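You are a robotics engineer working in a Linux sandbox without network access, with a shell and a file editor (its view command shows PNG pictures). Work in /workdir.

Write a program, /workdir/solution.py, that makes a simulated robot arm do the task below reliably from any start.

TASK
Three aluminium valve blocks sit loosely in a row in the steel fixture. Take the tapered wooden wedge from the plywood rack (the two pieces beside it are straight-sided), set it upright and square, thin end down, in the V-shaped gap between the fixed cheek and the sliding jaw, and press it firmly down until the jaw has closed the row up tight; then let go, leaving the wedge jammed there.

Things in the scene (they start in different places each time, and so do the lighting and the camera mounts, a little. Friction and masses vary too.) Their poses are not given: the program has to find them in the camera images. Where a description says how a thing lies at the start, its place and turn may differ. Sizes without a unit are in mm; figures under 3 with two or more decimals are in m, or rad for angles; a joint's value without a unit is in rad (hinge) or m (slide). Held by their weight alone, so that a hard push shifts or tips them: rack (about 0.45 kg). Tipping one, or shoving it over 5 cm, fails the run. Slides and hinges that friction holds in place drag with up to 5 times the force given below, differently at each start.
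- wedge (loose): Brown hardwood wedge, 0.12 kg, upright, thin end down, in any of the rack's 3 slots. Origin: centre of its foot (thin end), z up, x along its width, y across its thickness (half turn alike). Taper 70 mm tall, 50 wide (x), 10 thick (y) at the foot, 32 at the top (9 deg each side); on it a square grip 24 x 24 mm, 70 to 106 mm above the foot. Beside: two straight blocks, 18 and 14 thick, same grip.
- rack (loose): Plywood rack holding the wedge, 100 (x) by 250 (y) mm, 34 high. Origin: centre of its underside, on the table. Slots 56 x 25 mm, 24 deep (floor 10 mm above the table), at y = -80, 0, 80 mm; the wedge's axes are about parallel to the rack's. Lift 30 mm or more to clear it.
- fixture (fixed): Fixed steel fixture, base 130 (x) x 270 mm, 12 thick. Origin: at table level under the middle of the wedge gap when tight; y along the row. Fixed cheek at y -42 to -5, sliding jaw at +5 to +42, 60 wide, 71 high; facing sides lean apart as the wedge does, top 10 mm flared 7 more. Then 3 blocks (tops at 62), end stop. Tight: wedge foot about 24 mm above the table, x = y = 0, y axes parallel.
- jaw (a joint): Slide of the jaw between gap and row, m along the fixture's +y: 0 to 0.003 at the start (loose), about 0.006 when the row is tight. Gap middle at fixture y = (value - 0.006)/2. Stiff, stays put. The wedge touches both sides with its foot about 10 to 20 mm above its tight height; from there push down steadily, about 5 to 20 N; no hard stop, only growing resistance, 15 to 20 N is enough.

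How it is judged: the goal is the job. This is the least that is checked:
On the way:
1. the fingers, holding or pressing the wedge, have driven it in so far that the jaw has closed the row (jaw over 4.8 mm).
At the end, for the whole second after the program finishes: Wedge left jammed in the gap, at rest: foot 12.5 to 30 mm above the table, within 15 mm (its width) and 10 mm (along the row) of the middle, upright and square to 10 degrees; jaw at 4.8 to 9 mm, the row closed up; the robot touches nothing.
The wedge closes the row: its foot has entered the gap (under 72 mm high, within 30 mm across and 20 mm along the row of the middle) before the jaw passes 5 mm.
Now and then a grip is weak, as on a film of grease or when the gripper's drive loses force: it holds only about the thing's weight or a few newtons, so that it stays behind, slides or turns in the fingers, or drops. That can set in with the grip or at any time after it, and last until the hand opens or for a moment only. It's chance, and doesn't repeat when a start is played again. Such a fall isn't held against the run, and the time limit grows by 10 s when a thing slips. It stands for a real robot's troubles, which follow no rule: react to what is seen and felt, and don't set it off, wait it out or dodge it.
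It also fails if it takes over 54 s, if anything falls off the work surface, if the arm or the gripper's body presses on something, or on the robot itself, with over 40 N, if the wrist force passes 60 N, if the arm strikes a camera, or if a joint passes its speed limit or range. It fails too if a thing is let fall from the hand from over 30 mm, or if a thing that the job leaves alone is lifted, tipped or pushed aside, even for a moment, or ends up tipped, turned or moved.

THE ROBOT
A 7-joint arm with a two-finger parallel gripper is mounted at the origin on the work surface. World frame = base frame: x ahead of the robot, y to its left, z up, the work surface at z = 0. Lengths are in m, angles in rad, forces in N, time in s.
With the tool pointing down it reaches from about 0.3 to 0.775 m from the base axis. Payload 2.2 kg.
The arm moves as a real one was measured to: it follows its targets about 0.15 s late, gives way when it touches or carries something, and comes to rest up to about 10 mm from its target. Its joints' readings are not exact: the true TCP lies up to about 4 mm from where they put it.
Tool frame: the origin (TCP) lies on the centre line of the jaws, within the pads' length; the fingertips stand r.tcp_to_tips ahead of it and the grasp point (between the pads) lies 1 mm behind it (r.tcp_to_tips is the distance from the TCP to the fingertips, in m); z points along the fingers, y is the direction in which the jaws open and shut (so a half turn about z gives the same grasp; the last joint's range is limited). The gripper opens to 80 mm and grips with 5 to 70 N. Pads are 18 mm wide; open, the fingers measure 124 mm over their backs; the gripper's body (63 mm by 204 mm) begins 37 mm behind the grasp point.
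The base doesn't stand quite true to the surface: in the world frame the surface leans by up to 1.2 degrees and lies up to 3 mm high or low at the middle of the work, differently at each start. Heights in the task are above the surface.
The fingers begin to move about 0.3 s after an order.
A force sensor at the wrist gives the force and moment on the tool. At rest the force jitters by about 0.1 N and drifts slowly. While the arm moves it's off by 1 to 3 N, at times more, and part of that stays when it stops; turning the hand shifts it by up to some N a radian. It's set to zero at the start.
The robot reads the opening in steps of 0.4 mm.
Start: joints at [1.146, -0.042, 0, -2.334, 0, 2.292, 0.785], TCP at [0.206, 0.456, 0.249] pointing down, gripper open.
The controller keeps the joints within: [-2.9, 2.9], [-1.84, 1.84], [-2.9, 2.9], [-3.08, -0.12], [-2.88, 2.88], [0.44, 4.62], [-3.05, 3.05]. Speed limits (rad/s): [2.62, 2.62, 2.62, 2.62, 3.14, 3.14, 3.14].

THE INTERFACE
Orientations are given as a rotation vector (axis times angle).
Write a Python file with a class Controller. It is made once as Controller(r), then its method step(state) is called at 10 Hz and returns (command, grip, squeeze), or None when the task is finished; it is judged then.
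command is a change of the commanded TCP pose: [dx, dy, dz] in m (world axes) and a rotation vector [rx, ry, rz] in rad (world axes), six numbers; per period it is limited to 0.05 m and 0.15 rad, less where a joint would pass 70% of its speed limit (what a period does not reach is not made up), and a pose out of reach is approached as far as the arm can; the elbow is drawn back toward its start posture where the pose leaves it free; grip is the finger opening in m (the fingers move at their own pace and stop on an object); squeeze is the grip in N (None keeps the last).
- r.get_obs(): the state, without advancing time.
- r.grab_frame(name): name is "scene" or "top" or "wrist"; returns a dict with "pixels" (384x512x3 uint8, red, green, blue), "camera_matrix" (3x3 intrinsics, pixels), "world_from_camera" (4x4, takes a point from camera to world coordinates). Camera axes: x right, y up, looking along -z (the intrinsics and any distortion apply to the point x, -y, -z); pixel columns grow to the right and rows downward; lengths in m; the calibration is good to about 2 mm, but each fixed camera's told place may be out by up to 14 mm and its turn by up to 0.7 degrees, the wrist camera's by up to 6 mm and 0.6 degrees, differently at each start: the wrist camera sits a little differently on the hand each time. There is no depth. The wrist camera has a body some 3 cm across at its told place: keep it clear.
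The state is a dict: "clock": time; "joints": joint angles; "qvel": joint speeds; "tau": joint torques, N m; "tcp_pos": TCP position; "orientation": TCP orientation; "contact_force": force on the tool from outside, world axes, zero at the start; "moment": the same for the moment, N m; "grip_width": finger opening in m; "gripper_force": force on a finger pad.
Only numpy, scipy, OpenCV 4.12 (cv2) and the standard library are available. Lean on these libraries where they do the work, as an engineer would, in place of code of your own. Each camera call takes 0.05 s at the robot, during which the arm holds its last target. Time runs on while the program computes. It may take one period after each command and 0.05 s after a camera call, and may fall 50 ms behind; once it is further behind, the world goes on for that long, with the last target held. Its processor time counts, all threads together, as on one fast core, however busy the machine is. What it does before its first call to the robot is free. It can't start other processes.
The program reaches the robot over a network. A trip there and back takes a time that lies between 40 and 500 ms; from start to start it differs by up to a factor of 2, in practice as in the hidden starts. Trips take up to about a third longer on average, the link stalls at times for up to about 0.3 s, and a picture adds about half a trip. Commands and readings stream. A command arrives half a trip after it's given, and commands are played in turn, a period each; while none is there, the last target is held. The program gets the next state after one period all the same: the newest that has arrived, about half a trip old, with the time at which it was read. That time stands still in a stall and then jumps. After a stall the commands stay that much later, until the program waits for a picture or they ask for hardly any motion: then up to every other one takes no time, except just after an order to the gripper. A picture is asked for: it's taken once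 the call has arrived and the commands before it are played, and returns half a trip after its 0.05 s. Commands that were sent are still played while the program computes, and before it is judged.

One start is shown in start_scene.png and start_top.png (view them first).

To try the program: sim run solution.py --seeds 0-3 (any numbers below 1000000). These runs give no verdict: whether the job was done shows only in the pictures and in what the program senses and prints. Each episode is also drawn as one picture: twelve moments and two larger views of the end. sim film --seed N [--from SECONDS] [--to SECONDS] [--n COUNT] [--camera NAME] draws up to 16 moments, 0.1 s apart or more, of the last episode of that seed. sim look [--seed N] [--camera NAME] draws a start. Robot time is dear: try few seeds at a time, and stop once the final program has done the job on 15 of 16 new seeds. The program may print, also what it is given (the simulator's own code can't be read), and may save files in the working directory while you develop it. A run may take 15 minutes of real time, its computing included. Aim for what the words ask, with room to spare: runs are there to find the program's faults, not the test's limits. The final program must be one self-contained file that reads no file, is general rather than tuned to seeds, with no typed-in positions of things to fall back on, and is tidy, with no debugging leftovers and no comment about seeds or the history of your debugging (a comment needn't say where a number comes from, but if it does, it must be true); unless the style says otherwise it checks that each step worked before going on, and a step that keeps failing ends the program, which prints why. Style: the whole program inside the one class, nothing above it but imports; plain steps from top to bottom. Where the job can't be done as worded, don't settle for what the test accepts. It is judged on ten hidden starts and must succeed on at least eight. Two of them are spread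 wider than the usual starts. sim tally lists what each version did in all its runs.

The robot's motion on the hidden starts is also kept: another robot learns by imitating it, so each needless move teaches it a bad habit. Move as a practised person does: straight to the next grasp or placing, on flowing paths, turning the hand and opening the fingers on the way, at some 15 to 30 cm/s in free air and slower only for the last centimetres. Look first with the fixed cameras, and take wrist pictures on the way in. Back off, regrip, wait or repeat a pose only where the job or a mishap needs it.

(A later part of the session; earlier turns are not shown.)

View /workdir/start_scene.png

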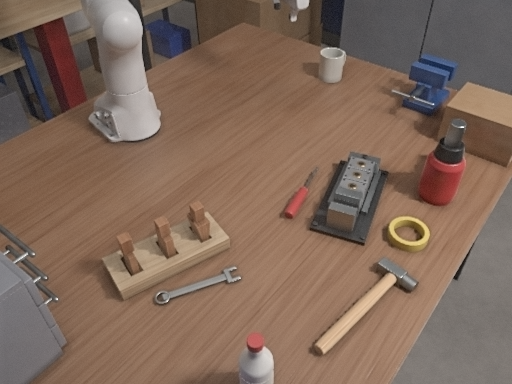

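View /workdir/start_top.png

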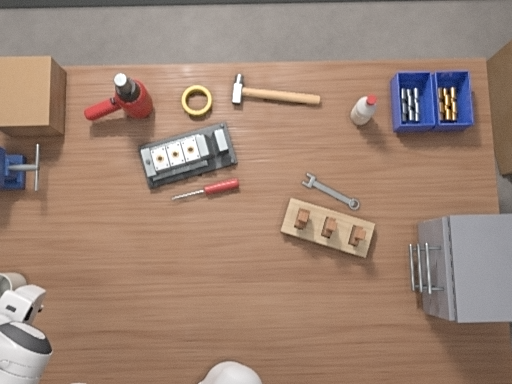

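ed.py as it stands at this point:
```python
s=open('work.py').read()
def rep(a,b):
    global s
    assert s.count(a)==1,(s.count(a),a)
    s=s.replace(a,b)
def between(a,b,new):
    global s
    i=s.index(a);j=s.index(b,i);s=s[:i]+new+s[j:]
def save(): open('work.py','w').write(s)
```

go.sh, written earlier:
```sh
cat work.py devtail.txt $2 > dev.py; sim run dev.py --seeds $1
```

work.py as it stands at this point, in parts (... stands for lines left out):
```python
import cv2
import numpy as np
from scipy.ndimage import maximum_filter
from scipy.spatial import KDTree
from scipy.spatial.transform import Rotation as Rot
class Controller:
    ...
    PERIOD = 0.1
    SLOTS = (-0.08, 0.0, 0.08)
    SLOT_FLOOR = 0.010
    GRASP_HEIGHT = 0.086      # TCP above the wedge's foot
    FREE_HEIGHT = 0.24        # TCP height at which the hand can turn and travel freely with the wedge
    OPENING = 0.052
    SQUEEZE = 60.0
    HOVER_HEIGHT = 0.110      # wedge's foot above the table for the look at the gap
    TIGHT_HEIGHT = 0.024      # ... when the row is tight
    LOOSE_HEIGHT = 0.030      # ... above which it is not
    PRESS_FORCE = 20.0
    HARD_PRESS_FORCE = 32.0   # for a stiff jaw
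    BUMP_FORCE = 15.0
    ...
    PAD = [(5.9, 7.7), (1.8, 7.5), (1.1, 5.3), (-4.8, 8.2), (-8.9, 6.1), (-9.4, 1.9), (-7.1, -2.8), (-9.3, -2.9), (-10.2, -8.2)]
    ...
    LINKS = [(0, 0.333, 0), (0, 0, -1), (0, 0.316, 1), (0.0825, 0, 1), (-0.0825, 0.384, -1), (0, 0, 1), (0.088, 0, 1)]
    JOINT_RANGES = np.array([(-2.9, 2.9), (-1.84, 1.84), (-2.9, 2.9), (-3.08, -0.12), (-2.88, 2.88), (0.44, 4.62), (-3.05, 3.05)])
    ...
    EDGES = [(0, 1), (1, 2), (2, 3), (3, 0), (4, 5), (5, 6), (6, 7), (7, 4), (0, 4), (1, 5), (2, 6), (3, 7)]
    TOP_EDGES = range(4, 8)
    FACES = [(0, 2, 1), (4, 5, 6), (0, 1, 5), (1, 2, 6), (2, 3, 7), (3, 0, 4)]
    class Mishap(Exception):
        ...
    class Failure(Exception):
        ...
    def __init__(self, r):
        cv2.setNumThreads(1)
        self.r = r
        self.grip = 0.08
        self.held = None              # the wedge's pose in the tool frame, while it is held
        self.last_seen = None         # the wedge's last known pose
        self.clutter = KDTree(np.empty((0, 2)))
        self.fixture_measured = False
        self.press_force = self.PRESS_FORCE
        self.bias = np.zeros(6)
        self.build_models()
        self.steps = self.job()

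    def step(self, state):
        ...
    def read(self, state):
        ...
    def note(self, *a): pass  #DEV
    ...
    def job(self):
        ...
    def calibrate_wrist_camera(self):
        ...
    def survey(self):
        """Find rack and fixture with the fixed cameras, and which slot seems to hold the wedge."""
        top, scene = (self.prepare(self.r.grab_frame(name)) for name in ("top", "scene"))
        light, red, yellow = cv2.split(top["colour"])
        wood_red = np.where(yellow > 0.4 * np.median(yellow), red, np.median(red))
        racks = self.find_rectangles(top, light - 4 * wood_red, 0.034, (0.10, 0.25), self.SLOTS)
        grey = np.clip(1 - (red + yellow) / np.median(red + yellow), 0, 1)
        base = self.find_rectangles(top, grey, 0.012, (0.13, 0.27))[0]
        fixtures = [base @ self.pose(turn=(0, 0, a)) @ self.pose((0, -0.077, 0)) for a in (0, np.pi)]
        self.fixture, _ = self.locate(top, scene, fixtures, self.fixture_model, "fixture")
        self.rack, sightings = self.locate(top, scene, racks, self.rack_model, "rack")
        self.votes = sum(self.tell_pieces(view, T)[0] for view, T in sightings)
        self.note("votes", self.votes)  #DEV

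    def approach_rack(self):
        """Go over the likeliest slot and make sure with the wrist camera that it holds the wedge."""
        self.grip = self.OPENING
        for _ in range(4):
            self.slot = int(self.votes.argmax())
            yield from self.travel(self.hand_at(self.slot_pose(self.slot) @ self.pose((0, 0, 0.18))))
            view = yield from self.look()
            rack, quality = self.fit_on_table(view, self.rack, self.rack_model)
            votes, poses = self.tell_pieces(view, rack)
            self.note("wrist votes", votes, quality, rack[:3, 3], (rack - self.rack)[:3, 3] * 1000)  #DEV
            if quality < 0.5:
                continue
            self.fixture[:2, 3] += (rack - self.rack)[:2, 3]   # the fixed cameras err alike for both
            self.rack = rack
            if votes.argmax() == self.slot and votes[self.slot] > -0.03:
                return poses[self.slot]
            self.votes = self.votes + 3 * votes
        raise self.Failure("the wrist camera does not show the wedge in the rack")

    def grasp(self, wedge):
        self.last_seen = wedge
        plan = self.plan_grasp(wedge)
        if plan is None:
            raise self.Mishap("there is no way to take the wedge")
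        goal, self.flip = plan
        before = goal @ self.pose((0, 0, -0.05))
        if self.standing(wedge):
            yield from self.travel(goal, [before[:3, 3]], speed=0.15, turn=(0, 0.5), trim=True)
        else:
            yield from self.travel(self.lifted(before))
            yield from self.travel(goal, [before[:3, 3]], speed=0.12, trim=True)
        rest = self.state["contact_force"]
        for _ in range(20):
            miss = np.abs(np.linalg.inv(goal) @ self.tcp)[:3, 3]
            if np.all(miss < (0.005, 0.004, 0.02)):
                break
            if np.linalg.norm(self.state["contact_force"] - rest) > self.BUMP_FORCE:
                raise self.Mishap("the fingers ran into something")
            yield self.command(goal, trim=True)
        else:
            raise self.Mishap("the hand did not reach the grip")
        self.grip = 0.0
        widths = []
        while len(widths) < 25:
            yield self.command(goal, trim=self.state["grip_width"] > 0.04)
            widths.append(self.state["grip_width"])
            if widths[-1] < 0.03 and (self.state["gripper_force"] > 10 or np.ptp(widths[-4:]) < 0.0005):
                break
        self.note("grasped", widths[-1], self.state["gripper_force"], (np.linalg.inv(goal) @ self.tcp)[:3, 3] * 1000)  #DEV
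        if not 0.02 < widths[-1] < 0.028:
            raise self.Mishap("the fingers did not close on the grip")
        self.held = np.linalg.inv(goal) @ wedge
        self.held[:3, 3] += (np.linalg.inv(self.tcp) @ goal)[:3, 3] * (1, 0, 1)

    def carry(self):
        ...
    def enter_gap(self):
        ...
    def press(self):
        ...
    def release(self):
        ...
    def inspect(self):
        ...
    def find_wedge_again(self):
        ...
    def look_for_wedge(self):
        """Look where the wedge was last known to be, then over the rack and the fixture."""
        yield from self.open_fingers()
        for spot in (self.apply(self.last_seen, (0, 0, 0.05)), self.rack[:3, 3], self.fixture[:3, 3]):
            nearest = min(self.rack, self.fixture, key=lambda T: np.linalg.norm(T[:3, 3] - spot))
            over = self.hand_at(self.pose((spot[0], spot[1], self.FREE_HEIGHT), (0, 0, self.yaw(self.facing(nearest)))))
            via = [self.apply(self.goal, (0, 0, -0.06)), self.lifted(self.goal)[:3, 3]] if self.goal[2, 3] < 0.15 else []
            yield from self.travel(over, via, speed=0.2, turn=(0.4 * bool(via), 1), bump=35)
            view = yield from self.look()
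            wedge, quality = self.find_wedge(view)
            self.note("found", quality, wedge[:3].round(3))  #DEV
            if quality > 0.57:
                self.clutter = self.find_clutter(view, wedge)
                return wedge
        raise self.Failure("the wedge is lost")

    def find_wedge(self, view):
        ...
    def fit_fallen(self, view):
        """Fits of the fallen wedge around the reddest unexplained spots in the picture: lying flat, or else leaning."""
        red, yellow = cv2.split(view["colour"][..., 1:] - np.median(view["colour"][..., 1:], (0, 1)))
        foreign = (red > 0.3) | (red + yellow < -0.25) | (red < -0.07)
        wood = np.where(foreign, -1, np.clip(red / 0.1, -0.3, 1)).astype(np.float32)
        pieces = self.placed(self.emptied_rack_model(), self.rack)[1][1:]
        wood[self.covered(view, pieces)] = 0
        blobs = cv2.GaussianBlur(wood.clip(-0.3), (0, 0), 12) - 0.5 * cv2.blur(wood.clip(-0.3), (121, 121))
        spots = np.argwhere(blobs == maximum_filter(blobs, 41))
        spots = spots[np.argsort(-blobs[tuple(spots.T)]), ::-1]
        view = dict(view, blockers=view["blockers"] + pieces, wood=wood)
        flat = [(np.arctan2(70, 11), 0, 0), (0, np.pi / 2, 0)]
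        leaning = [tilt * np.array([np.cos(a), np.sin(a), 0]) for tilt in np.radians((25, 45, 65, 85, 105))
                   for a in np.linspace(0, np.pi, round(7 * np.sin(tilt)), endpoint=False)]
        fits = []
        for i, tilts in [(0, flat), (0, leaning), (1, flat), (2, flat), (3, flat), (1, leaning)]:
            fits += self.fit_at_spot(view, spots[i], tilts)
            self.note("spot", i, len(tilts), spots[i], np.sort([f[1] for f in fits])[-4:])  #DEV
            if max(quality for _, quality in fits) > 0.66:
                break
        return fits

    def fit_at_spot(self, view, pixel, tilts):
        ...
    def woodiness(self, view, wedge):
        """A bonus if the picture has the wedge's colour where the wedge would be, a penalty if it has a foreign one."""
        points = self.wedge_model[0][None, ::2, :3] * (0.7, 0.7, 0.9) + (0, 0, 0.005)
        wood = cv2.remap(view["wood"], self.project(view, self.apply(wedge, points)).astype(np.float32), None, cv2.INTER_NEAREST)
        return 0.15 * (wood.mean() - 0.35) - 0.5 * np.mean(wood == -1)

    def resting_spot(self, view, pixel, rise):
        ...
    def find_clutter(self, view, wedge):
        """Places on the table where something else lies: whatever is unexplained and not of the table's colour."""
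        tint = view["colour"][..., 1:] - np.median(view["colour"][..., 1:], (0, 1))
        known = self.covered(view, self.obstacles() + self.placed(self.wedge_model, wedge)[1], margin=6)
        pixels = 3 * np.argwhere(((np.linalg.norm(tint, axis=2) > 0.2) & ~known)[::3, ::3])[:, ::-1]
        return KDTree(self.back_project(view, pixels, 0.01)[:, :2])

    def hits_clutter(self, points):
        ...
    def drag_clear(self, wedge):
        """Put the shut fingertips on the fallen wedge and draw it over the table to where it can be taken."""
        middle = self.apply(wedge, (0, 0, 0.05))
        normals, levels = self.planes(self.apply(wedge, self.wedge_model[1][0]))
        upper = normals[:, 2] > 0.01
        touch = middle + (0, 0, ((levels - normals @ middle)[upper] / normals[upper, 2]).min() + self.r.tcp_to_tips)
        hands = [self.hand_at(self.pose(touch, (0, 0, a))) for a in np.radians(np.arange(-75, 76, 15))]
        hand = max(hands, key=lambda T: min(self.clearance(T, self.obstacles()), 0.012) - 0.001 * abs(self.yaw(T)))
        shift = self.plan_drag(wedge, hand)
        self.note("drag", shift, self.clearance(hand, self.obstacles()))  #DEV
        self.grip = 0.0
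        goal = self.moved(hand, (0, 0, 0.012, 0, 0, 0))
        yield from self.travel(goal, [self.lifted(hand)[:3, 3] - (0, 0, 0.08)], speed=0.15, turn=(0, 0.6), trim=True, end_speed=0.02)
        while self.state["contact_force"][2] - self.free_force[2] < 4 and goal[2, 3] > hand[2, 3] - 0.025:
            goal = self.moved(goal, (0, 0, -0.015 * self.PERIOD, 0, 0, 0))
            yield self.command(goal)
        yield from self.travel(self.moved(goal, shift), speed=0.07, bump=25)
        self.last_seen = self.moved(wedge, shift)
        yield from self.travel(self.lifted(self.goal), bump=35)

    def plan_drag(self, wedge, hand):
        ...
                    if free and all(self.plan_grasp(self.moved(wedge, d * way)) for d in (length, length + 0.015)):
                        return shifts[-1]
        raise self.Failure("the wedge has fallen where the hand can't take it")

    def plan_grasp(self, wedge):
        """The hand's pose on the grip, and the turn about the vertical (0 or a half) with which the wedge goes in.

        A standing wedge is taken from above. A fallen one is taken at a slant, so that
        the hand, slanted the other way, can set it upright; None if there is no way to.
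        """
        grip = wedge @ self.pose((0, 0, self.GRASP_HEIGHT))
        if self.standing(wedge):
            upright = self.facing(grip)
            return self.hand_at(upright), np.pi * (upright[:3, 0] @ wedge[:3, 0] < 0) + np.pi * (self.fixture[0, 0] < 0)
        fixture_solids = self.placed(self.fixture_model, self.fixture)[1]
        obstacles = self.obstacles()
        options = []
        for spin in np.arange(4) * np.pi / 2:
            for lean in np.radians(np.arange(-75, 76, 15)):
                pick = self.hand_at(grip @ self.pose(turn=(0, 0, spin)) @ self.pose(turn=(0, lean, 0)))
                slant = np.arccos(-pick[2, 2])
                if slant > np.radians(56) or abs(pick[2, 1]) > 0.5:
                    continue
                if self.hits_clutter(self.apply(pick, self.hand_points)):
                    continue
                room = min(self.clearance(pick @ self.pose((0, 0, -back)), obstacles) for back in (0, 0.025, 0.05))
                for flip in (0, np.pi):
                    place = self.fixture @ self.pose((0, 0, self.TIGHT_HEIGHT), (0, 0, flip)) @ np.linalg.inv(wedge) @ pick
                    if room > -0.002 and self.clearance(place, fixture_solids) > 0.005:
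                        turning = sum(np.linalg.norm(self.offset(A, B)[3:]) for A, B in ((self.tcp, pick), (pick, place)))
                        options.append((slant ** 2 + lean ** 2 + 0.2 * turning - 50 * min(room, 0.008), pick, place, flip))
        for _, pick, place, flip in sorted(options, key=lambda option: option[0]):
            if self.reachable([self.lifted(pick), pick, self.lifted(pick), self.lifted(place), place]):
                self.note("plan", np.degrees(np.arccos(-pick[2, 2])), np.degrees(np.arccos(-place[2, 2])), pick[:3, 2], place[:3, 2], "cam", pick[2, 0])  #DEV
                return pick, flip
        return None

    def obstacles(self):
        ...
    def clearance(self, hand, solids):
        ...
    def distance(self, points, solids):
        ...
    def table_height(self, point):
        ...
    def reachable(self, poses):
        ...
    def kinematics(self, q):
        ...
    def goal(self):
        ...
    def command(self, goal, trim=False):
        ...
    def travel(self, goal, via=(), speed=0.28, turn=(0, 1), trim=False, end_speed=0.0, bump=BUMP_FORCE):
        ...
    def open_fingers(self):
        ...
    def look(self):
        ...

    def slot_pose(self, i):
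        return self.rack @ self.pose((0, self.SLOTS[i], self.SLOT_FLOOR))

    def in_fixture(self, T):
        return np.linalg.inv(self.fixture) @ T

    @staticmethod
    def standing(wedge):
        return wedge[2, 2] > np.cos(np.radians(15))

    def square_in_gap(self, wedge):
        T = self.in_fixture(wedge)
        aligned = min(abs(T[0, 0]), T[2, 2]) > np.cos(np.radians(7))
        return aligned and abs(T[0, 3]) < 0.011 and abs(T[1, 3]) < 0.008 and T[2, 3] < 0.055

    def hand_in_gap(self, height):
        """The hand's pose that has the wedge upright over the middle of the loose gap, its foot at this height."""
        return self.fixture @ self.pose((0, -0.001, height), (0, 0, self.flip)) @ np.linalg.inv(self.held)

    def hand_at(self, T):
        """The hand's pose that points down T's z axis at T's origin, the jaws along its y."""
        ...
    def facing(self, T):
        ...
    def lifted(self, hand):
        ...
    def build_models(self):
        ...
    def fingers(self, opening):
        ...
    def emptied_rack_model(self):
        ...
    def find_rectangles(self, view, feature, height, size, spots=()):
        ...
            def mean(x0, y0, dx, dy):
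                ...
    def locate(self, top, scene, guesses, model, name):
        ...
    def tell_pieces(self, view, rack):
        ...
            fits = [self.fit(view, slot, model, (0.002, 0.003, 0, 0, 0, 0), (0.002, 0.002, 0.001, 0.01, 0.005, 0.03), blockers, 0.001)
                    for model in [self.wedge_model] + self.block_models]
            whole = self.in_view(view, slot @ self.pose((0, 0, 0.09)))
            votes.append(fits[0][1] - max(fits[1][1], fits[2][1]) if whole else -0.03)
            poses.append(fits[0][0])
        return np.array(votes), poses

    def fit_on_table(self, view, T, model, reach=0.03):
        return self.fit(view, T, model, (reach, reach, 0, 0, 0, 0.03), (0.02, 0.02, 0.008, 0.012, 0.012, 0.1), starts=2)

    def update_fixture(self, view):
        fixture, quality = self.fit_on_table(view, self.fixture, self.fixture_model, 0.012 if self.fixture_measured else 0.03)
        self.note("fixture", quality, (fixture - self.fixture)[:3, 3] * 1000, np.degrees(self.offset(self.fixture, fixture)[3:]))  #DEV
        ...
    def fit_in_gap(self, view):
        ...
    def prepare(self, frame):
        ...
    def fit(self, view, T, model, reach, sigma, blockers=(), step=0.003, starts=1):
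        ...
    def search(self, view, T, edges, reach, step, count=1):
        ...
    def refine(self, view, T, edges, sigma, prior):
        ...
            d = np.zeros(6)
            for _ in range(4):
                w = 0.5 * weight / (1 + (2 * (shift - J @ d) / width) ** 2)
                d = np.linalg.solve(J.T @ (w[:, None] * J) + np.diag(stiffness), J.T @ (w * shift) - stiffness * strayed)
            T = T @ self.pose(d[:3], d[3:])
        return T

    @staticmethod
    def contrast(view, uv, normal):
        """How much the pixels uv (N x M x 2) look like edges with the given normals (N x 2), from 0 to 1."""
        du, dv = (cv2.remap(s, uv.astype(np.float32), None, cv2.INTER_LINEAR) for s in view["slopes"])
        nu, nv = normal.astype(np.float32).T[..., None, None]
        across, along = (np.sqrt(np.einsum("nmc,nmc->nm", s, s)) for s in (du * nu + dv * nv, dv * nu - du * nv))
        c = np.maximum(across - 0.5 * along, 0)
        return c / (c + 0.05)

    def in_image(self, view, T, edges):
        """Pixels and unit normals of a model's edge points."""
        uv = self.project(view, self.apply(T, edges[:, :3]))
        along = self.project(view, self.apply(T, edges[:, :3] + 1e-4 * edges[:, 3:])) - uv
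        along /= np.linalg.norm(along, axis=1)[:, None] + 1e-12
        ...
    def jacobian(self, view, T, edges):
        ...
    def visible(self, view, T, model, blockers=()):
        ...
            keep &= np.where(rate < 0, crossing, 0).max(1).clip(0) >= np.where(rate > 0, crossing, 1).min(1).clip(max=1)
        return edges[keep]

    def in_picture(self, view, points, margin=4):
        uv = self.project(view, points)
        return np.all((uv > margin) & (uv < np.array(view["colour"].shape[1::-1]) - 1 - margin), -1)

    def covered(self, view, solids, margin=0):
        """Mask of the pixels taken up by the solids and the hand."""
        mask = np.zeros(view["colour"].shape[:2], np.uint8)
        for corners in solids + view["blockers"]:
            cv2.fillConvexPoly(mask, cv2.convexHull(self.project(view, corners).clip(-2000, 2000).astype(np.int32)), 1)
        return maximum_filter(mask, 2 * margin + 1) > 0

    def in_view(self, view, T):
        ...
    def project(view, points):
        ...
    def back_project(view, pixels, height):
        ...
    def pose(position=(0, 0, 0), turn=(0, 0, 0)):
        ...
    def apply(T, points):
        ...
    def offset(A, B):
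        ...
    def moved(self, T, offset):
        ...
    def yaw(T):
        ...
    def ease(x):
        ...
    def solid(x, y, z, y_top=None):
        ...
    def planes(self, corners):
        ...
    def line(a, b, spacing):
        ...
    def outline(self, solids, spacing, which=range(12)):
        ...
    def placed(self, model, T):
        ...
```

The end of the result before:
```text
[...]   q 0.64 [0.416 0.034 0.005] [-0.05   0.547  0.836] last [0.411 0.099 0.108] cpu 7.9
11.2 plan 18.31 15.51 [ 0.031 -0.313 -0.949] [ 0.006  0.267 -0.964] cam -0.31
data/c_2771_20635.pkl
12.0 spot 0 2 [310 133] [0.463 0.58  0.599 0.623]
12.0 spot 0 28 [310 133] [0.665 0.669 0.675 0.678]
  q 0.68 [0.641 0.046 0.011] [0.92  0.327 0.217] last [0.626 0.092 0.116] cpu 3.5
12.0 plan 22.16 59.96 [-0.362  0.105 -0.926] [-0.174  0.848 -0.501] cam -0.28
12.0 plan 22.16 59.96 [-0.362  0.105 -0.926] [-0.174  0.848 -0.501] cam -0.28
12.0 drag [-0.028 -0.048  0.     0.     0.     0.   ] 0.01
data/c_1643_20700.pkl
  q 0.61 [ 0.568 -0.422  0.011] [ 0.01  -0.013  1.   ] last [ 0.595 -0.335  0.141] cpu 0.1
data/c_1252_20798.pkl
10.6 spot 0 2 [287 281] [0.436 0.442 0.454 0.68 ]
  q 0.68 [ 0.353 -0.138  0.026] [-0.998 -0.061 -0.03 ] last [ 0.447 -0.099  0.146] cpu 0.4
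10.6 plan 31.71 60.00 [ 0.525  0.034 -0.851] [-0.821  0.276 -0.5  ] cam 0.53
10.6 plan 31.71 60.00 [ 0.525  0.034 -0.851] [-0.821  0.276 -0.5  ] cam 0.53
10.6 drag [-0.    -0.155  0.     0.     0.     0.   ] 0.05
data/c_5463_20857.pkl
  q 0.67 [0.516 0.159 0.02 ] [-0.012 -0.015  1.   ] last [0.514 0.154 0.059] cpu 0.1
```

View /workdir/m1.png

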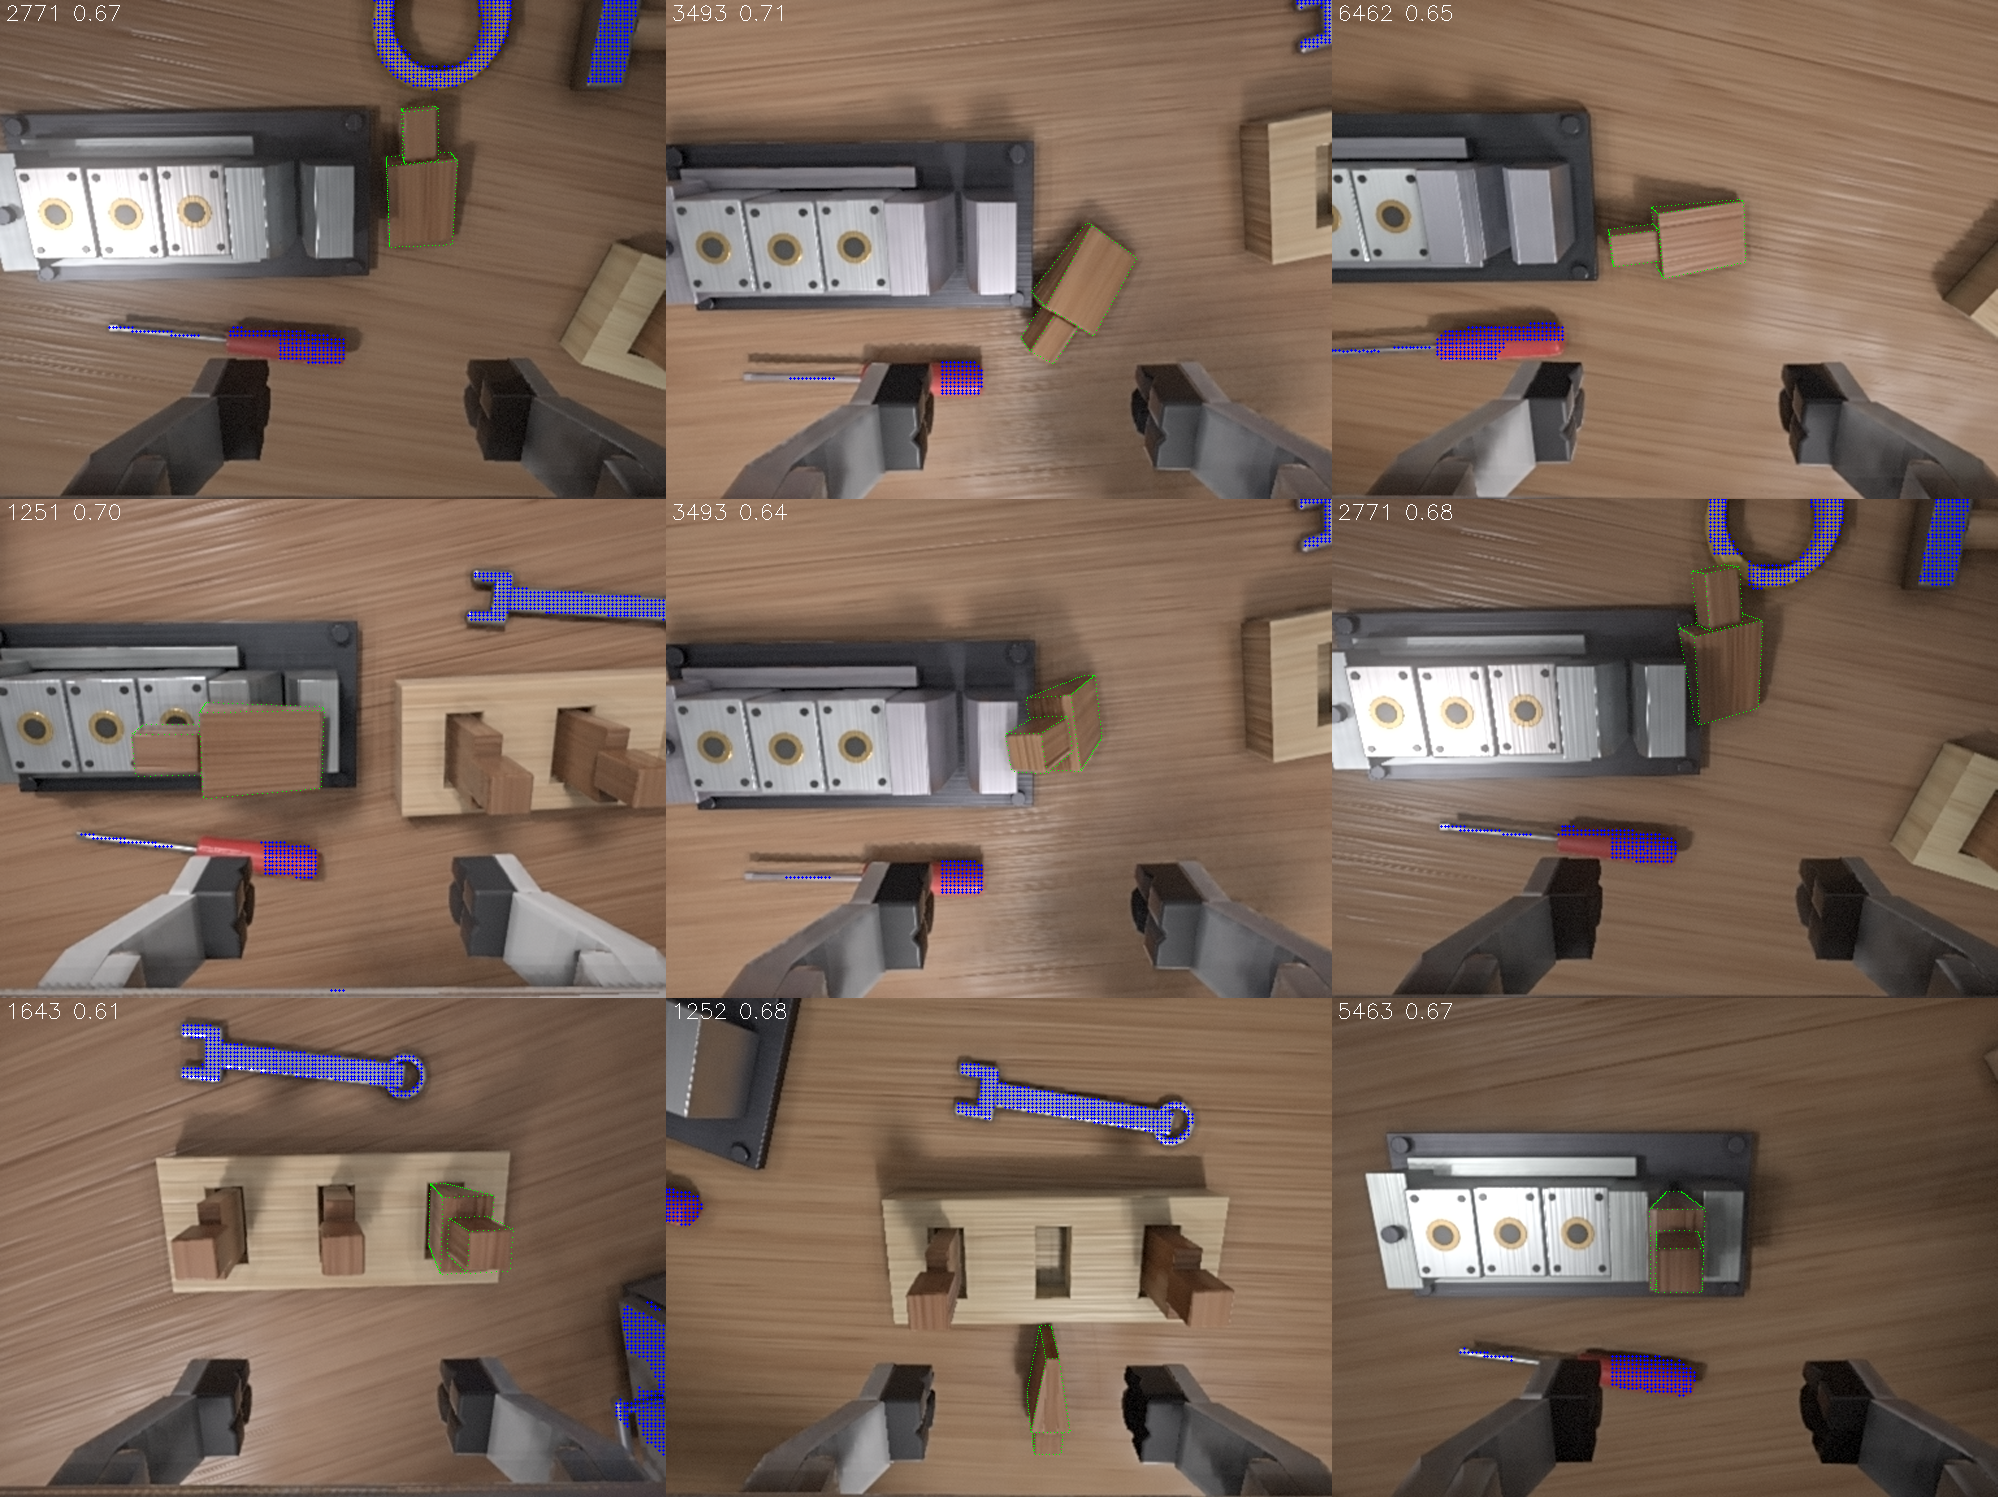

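```bash
cd /workdir; python3 - <<'E'
from ed import *
rep("[(0, flat), (0, leaning), (1, flat), (2, flat), (3, flat), (1, leaning)]","[(0, flat), (1, flat), (2, flat), (0, leaning), (3, flat), (1, leaning)]")
rep("for _, quality in fits) > 0.66:","for _, quality in fits) > 0.635:")
rep('''        self.last_seen = wedge
        plan''','''        self.last_seen = self.taken_from = wedge
        plan''')
rep('''        self.last_seen = self.moved(wedge, shift)''','''        self.last_seen = self.taken_from = self.moved(wedge, shift)''')
rep('''        for spot in (self.apply(self.last_seen, (0, 0, 0.05)), self.rack''','''        lost, taken = (self.apply(T, (0, 0, 0.05)) for T in (self.last_seen, self.taken_from))
        left_behind = np.linalg.norm((lost - taken)[:2]) < 0.1
        for spot in (taken if left_behind else lost, self.rack''')
rep('''        self.clutter = KDTree(np.empty''','''        self.taken_from = None        # its pose when it was last grasped
        self.clutter = KDTree(np.empty''')
save()
E
F='grep -vE " (mount|look|held\?|spot) |0.0 fixture|0.0 votes|drawn|printed"'
(bash go.sh 14-21; bash go.sh 51)| eval $F
```

```text
seed 14: ran (16.47 s, 0.59 s of it while the program computed)
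  peaks (forces smoothed over 0.04 s; joint_speed as a share of its limit): {'wrist_N': 24.86, 'joint_speed': 0.3}
    0.0 rack [0.775 0.356 0.36 ] 0.72 [ 0.607 -0.207  0.578]
    4.8 wrist votes [-0.03  -0.148  0.067] 0.66 [ 0.609 -0.22   0.001] [  2.134 -13.27    1.384]
    7.2 grasped 0.02 59.32 [ 1.717 -0.178 -1.538]
    9.5 held 0.64 [ -1.048  -0.441  -0.772  -0.892 -12.735  -0.918]
    9.5 fixture 0.77 [ 3.909 -1.453 -0.859] [ 0.341 -0.372 -0.554]
       press n=22 [(66.3, 0.5), (51.4, 0.2), (44.0, -0.5), (36.9, 3.8), (30.7, 3.9), (24.8, 9.2), (24.5, 15.8), (24.2, 21.5)] end [ 0.547 -0.026 24.206] [-5.293  0.733 21.462]
    15.0 fixture 0.77 [-0.149 -0.189 -0.462] [ 0.214 -0.192 -0.18 ]
    15.0 inspect 0.63 [ 1.85  -0.299 25.485] [-0.986  0.547  0.187]
    The wedge is jammed in the gap.
    key 0805
seed 15: ran (18.19 s, 0.62 s of it while the program computed)
  peaks (forces smoothed over 0.04 s; joint_speed as a share of its limit): {'wrist_N': 25.79, 'joint_speed': 0.41}
    0.0 rack [0.72  0.311 0.392] 0.71 [ 0.63  -0.284  0.526]
    5.1 wrist votes [-0.03  -0.204  0.077] 0.68 [ 0.629 -0.286 -0.004] [-1.561 -2.231 -3.763]
    7.9 grasped 0.02 59.90 [ 1.166  1.331 -1.829]
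    11.2 held 0.68 [-0.871  0.142 -1.803 -1.621 -3.661 -0.384]
    11.2 fixture 0.74 [ 0.053 -1.926  2.382] [ 1.303  0.314 -0.199]
       press n=22 [(63.8, 2.5), (51.2, 0.4), (43.3, -0.0), (34.7, 1.5), (27.1, 2.0), (24.7, 9.7), (23.7, 16.2), (23.4, 21.2)] end [ 2.215 -1.309 23.362] [-4.346 -1.873 21.242]
    16.7 fixture 0.77 [-0.087  0.604 -0.231] [ 0.206 -0.297 -0.097]
    16.7 inspect 0.66 [ 2.02  -0.532 23.971] [-0.121  0.42  -0.036]
    The wedge is jammed in the gap.
    key 5045
seed 16: ran (19.27 s, 0.58 s of it while the program computed)
  peaks (forces smoothed over 0.04 s; joint_speed as a share of its limit): {'wrist_N': 28.61, 'joint_speed': 0.24}
    0.0 rack [0.779 0.28  0.282] 0.72 [ 0.48  -0.362  0.039]
    5.9 wrist votes [-0.03  -0.154  0.068] 0.76 [ 0.48  -0.36   0.007] [0.253 1.681 6.855]
    8.6 grasped 0.02 59.19 [ 1.729 -1.05  -1.502]
    11.7 held 0.63 [-0.192 -0.401 -0.884 -3.76  -6.183 -0.976]
    11.7 fixture 0.75 [0.456 1.692 0.393] [ 0.121 -0.082 -0.123]
       press n=22 [(75.8, -0.3), (60.2, 0.7), (50.0, 1.0), (41.5, 1.4), (36.1, 4.5), (27.5, 4.8), (26.2, 13.9), (24.4, 20.5)] end [ 5.007  0.102 24.36 ] [-3.803  1.074 20.536]
    17.7 fixture 0.76 [-0.175  0.57  -0.555] [ 0.354 -0.03  -0.16 ]
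    17.7 inspect 0.71 [ 4.057  0.856 20.676] [-0.84  -0.892  0.519]
    The wedge is jammed in the gap.
    key 5464
seed 17: ran (17.87 s, 0.46 s of it while the program computed)
  peaks (forces smoothed over 0.04 s; joint_speed as a share of its limit): {'wrist_N': 24.31, 'joint_speed': 0.29}
    0.0 rack [0.681 0.293 0.36 ] 0.70 [ 0.478 -0.212  0.267]
    5.3 wrist votes [ 0.086 -0.118 -0.03 ] 0.74 [ 0.484 -0.221  0.   ] [ 5.943 -8.486  0.393]
    7.9 grasped 0.02 59.77 [ 1.952  0.368 -1.064]
    10.9 held 0.73 [-1.579 -0.156 -2.19  -4.88  -2.609 -1.105]
    10.9 fixture 0.78 [ 2.838 -0.138  3.985] [ 0.735 -0.466  0.356]
       press n=22 [(66.6, -0.2), (51.9, -0.4), (45.9, 0.3), (38.2, 2.1), (29.7, 2.9), (24.9, 7.9), (24.4, 14.8), (24.0, 20.9)] end [ 1.959 -1.084 24.01 ] [-4.723 -0.897 20.876]
    16.4 fixture 0.83 [0.022 0.339 0.081] [ 0.31  -0.073 -0.01 ]
    16.4 inspect 0.69 [ 2.755 -0.458 21.039] [-0.104 -0.564 -0.462]
    The wedge is jammed in the gap.
    key 4407
seed 18: ran (18.58 s, 0.5 s of it while the program computed)
  peaks (forces smoothed over 0.04 s; joint_speed as a share of its limit): {'wrist_N': 25.68, 'joint_speed': 0.29}
    0.0 rack [0.757 0.337 0.343] 0.68 [ 0.439 -0.323 -0.347]
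    5.6 wrist votes [ 0.134 -0.123 -0.03 ] 0.67 [ 0.431 -0.331  0.001] [-8.231 -8.434  0.747]
    8.1 grasped 0.02 59.20 [ 0.589 -0.902 -0.455]
    11.5 held 0.70 [ -0.558  -0.627   1.721 -11.254 -19.453  -1.248]
    11.5 fixture 0.76 [1.943 2.719 3.808] [ 0.195 -0.874  0.165]
       press n=21 [(66.8, -0.1), (54.0, -0.0), (46.5, 0.8), (37.6, 1.7), (33.5, 2.6), (28.3, 8.6), (27.3, 18.8)] end [ 2.592 -1.513 26.644] [-5.955 -0.676 20.717]
    17.1 fixture 0.78 [-0.048 -0.134 -0.256] [ 0.024 -0.263 -0.01 ]
    17.1 inspect 0.70 [ 4.272  0.468 22.974] [-0.238 -2.178  0.503]
    The wedge is jammed in the gap.
    key 4543
seed 19: ran (18.21 s, 0.41 s of it while the program computed)
  peaks (forces smoothed over 0.04 s; joint_speed as a share of its limit): {'wrist_N': 33.75, 'joint_speed': 0.33}
    0.0 rack [0.729 0.335 0.244] 0.71 [ 0.393 -0.325  0.158]
    5.1 wrist votes [-0.03  -0.18   0.101] 0.74 [ 0.392 -0.335 -0.003] [-0.816 -9.616 -2.791]
    8.1 grasped 0.02 59.42 [ 0.318 -0.304  1.058]
    11.2 held 0.71 [-1.021  0.128 -1.389 -7.045  0.858 -1.344]
    11.2 fixture 0.75 [ 7.095 -1.318  1.429] [ 0.636 -0.855 -0.922]
       press n=21 [(69.9, -1.5), (60.2, 0.7), (49.0, 0.1), (41.1, 1.0), (32.7, 2.1), (26.5, 7.3), (25.2, 15.2)] end [ 1.73  -1.154 23.931] [-8.592 -2.946 24.412]
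    16.7 fixture 0.77 [-0.305  0.417 -0.588] [ 0.068 -0.363 -0.11 ]
    16.7 inspect 0.66 [ 1.403  0.477 22.66 ] [0.372 0.222 0.494]
    The wedge is jammed in the gap.
    key 3420
seed 20: ran (19.02 s, 0.57 s of it while the program computed)
  peaks (forces smoothed over 0.04 s; joint_speed as a share of its limit): {'wrist_N': 30.96, 'joint_speed': 0.31}
    0.0 rack [0.717 0.357 0.289] 0.71 [ 0.493 -0.349 -0.292]
    6.0 wrist votes [ 0.161 -0.17  -0.03 ] 0.70 [ 0.49  -0.343  0.006] [-3.249  6.021  5.806]
    8.4 grasped 0.02 59.84 [ 0.197 -0.197  0.765]
    11.9 held 0.69 [  0.617  -0.232  -1.113  -3.527 -24.253  -0.436]
    11.9 fixture 0.77 [-0.399  4.643 -3.75 ] [-0.1   -0.743 -0.195]
       press n=20 [(72.4, 0.5), (53.2, -0.4), (47.0, -0.0), (38.8, 2.3), (32.1, 3.1), (25.1, 11.1), (24.8, 18.1)] end [ 2.754 -0.258 24.732] [-5.452  0.203 22.67 ]
    17.5 fixture 0.79 [0.168 0.265 0.601] [ 0.314 -0.12  -0.163]
    17.5 inspect 0.64 [ 2.452 -0.586 22.326] [-0.87  -1.354  0.315]
    The wedge is jammed in the gap.
    key 7261
seed 21: ran (18.25 s, 0.5 s of it while the program computed)
  peaks (forces smoothed over 0.04 s; joint_speed as a share of its limit): {'wrist_N': 24.15, 'joint_speed': 0.32}
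    0.0 rack [0.772 0.313 0.269] 0.69 [ 0.578 -0.364 -0.138]
    5.7 wrist votes [-0.185  0.126 -0.165] 0.69 [ 0.571 -0.373  0.004] [-7.335 -8.047  4.477]
    8.1 grasped 0.02 59.44 [-0.117 -0.234 -1.637]
    11.3 held 0.66 [ -0.496  -0.005  -0.261 -10.703 -12.926  -1.044]
    11.3 fixture 0.78 [ 0.076 -4.216 -2.663] [-0.149  0.404  0.369]
       press n=20 [(67.4, -0.0), (51.1, 0.2), (44.8, 0.9), (36.3, 2.1), (28.5, 3.1), (26.1, 10.3), (25.4, 18.9)] end [ 3.172  0.248 25.349] [-3.849  0.333 20.545]
    16.7 fixture 0.80 [-0.111  0.354  0.213] [-0.08  -0.087 -0.148]
    16.7 inspect 0.66 [ 4.403  0.886 24.908] [-0.342 -1.144 -0.188]
    The wedge is jammed in the gap.
    key 3889
8 run
seed 51: ran (17.76 s, 0.42 s of it while the program computed)
  peaks (forces smoothed over 0.04 s; joint_speed as a share of its limit): {'wrist_N': 28.77, 'joint_speed': 0.24}
    0.0 rack [0.764 0.375 0.31 ] 0.71 [ 0.428 -0.364 -0.494]
    5.5 wrist votes [-0.03  -0.159  0.061] 0.78 [ 0.438 -0.369  0.002] [10.188 -5.247  2.313]
    8.1 grasped 0.02 59.14 [ 1.272 -1.193 -2.057]
    10.7 held 0.70 [ -2.514  -0.499  -3.634 -10.705 -47.655  -0.599]
    10.7 fixture 0.79 [-1.4    0.811 -4.213] [ 0.043 -0.79   0.348]
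       press n=21 [(72.9, -0.1), (54.7, -0.2), (48.0, 0.1), (38.5, 0.2), (31.3, 1.6), (23.4, 10.5), (23.1, 14.5)] end [ 0.308 -0.945 21.884] [-6.809 -0.985 20.418]
    16.2 fixture 0.81 [ 0.033 -0.517 -0.231] [-0.087 -0.39   0.011]
    16.2 inspect 0.68 [ 0.071  0.039 25.088] [ 0.029  0.902 -0.17 ]
    The wedge is jammed in the gap.
    key 9385
1 run
```

```bash
cd /workdir; cat > t7.py <<'E'
import pickle
from work import *
c=Controller(None);rows=[]
body=c.solid((-31,31),(-102,102),(-105,-38))
for key,(x,y,a) in {'4543':(.431,-.331,-.347),'9385':(.438,-.369,-.494),'3420':(.392,-.335,.158)}.items():
    log,fr,_=pickle.load(open(f'data/r_{key}.pkl','rb'))
    H=c.hand_at(c.pose((x,y,0),(0,0,a))@c.pose((0,-.08,.096)));r=[]
    for k,(u0,v0) in((1,(310,170)),(2,(0,150)),(3,(312,180))):
        f=fr[k][1];im=cv2.resize(f['pixels'][v0:v0+200,u0:u0+200,::-1],None,fx=3,fy=3,interpolation=cv2.INTER_CUBIC)
        for u in c.project(f,c.apply(H,c.outline([body],.004)[:,:3])): cv2.circle(im,tuple(((u-(u0,v0))*3+1).astype(int)),1,(0,255,0),-1)
        r.append(im)
    rows.append(np.hstack(r))
cv2.imwrite('m1.png',np.vstack(rows))
E
python3 t7.py; sim film --seed 18 --from 6 --to 9.5 --n 6
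```

View /workdir/m1.png

```text
picture: /workdir/pics/part_1_18.png
```

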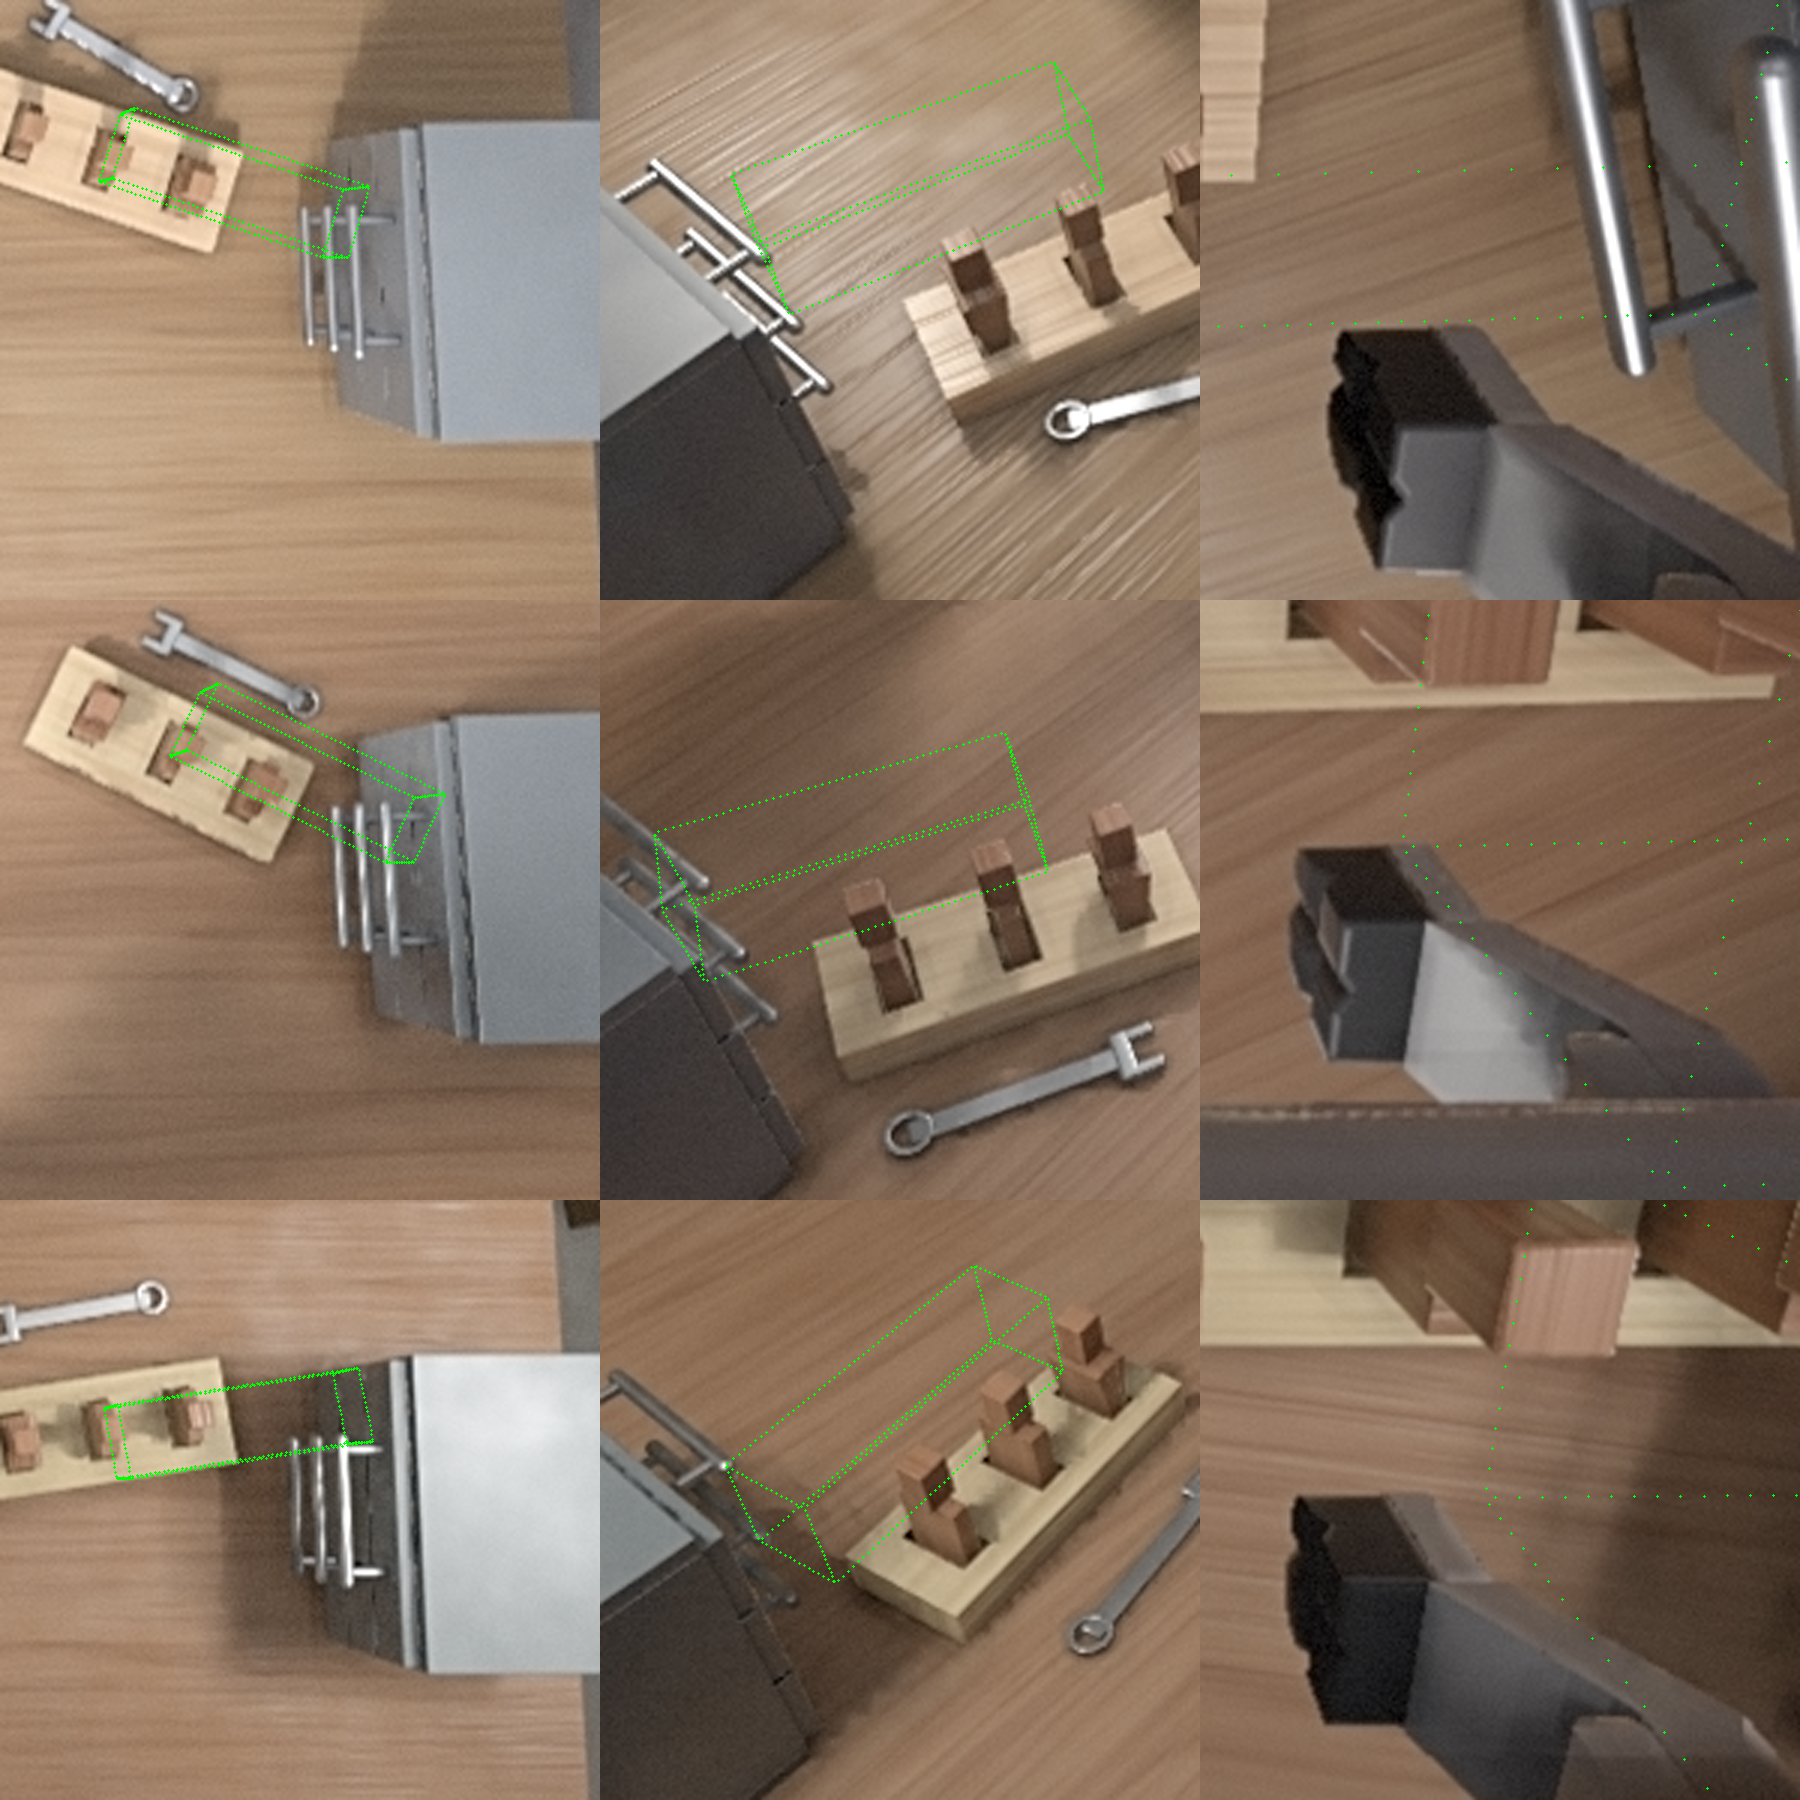

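```bash
cd /workdir; python3 - <<'E'
from ed import *
rep('''        self.note("votes", self.votes)  #DEV
''','''        self.spins = [np.pi / 2 * self.hemmed_in(y, sightings) for y in self.SLOTS]   # grip crosswise where room is short
        self.note("votes", self.votes, np.array(self.spins))  #DEV
''')
rep("self.pose((0, 0, 0.18))))","self.pose((0, 0, 0.18), (0, 0, self.spins[self.slot]))))")
rep('''    def fit_on_table(''','''    def hemmed_in(self, slot_y, sightings):
        """Whether something tall stands where the ends of the hand's body would be, gripping along the rack at this slot."""
        space = np.mgrid[-0.04:0.041:0.008, -0.116:0.117:0.008, 0.13:0.23:0.008].reshape(3, -1).T + (0, slot_y, 0)
        space = space[np.abs(space[:, 1]) > 0.125]
        taken = np.ones(len(space), bool)
        for view, rack in sightings:
            things = self.foreign(view) & ~self.covered(view, self.placed(self.fixture_model, self.fixture)[1], margin=10)
            pixels = self.project(view, self.apply(rack, space)).round().astype(int).clip(0, np.array(things.shape[::-1]) - 1)
            taken &= things[pixels[:, 1], pixels[:, 0]]
        self.cnt = getattr(self, "cnt", []) + [int(taken.sum())]  #DEV
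        return taken.sum() > 5

    def fit_on_table(''')
rep('''        tint = view["colour"][..., 1:] - np.median(view["colour"][..., 1:], (0, 1))
        known''','''        known''')
rep("((np.linalg.norm(tint, axis=2) > 0.2) & ~known)","(self.foreign(view) & ~known)")
rep('''    def covered(self''','''    @staticmethod
    def foreign(view):
        """Mask of the pixels whose colour is far from the table's."""
        if "foreign" not in view:
            tint = view["colour"][..., 1:]
            view["foreign"] = np.linalg.norm(tint - np.median(tint[::4, ::4], (0, 1)), axis=2) > 0.2
        return view["foreign"]

    def covered(self''')
rep('''        foreign = (red > 0.3) | (red + yellow < -0.25) | (red < -0.07)
        wood = np.where(foreign,''','''        not_wood = (red > 0.3) | (red + yellow < -0.25) | (red < -0.07)
        wood = np.where(not_wood,''')
rep("a penalty if it has a foreign one.","a penalty if it has quite another.")
rep('''            return self.hand_at(upright), np.pi * (upright[:3, 0] @ wedge[:3, 0] < 0) + np.pi * (self.fixture[0, 0] < 0)
''','''            picks = [self.hand_at(upright @ self.pose(turn=(0, 0, spin))) for spin in (0, np.pi / 2)]
            flip = np.pi * ((wedge[0, 0] < 0) != (self.fixture[0, 0] < 0))
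            return max(picks, key=lambda T: T[:3, 0] @ self.goal[:3, 0]), flip
''')
rep('''            over = self.hand_at(self.pose((spot[0], spot[1], self.FREE_HEIGHT), (0, 0, self.yaw(self.facing(nearest)))))
''','''            yaw = self.yaw(self.facing(nearest)) + self.spins[self.slot] * (nearest is self.rack)
            over = self.hand_at(self.pose((spot[0], spot[1], self.FREE_HEIGHT), (0, 0, yaw)))
''')
rep("A standing wedge is taken from above.","A standing wedge is taken from above, as the hand is turned.")
save()
E
sed -i 's/c.read(x\[.state.\]);/c.read(x["state"]);c.trail=[(c.tcp,c.bias)]*8;/' offc.py
cat > off2.py <<'E'
import pickle,glob,time,sys
exec(open('work.py').read())
np.set_printoptions(precision=3,suppress=True)
class Fake:
    tcp_to_tips=0.008
    def __init__(s,D): s.D=D
    def grab_frame(s,n): return s.D[n]
for F in sorted(glob.glob('data/r_*')):
    log,fr,_=pickle.load(open(F,'rb'));c=Controller(Fake({n:f for n,f,_ in fr[:3]}));c.step(log[0][0])
    print(F,c.rack[:2,3],round(c.yaw(c.rack),2),c.cnt,c.votes)
E
python3 off2.py
```

```text
data/r_0170.pkl [ 0.62  -0.207] -0.14 [0, 0, 0] [ 0.085 -0.112 -0.065]
data/r_0805.pkl [ 0.607 -0.207] 0.58 [0, 0, 0] [-0.123 -0.043  0.057]
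data/r_1251.pkl [ 0.494 -0.151] -0.19 [0, 0, 0] [ 0.144 -0.126 -0.083]
data/r_1252.pkl [ 0.404 -0.14 ] 0.05 [0, 0, 0] [-0.118  0.036 -0.108]
data/r_1643.pkl [ 0.591 -0.335] -0.31 [0, 0, 0] [ 0.106 -0.083 -0.14 ]
data/r_2771.pkl [ 0.577 -0.25 ] -0.15 [0, 0, 0] [-0.108  0.065 -0.066]
data/r_3420.pkl [ 0.393 -0.325] 0.16 [6, 0, 0] [-0.173 -0.176 -0.014]
data/r_3493.pkl [ 0.427 -0.212] 0.15 [0, 0, 0] [-0.083 -0.112  0.025]
data/r_3889.pkl [ 0.578 -0.364] -0.14 [0, 0, 0] [-0.154  0.133 -0.083]
data/r_4407.pkl [ 0.478 -0.212] 0.27 [0, 0, 0] [ 0.118 -0.006 -0.084]
data/r_4543.pkl [ 0.439 -0.323] -0.35 [26, 0, 0] [ 0.041 -0.132 -0.217]
data/r_5045.pkl [ 0.63  -0.284] 0.53 [1, 0, 0] [-0.122 -0.117  0.039]
data/r_5463.pkl [ 0.619 -0.21 ] 0.51 [0, 0, 0] [-0.03   0.082 -0.098]
data/r_5464.pkl [ 0.48  -0.362] 0.04 [0, 0, 0] [-0.163 -0.139  0.049]
data/r_5891.pkl [ 0.653 -0.299] 0.19 [0, 0, 0] [-0.05  -0.022  0.141]
data/r_6076.pkl [ 0.665 -0.143] 0.07 [0, 0, 0] [ 0.103 -0.114 -0.079]
data/r_6462.pkl [ 0.491 -0.32 ] -0.38 [0, 0, 0] [-0.091 -0.146  0.082]
data/r_6534.pkl [ 0.467 -0.287] -0.66 [0, 0, 0] [-0.09  -0.042  0.097]
data/r_7261.pkl [ 0.493 -0.349] -0.29 [0, 0, 0] [ 0.069 -0.135 -0.089]
data/r_8724.pkl [ 0.566 -0.334] 0.41 [0, 0, 0] [-0.076 -0.114  0.112]
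data/r_8828.pkl [ 0.389 -0.162] 0.35 [0, 0, 0] [-0.082 -0.015 -0.081]
data/r_9385.pkl [ 0.428 -0.364] -0.49 [110, 0, 0] [-0.122 -0.054  0.134]
data/r_9736.pkl [ 0.589 -0.267] 0.44 [0, 0, 0] [-0.045 -0.029  0.108]
```

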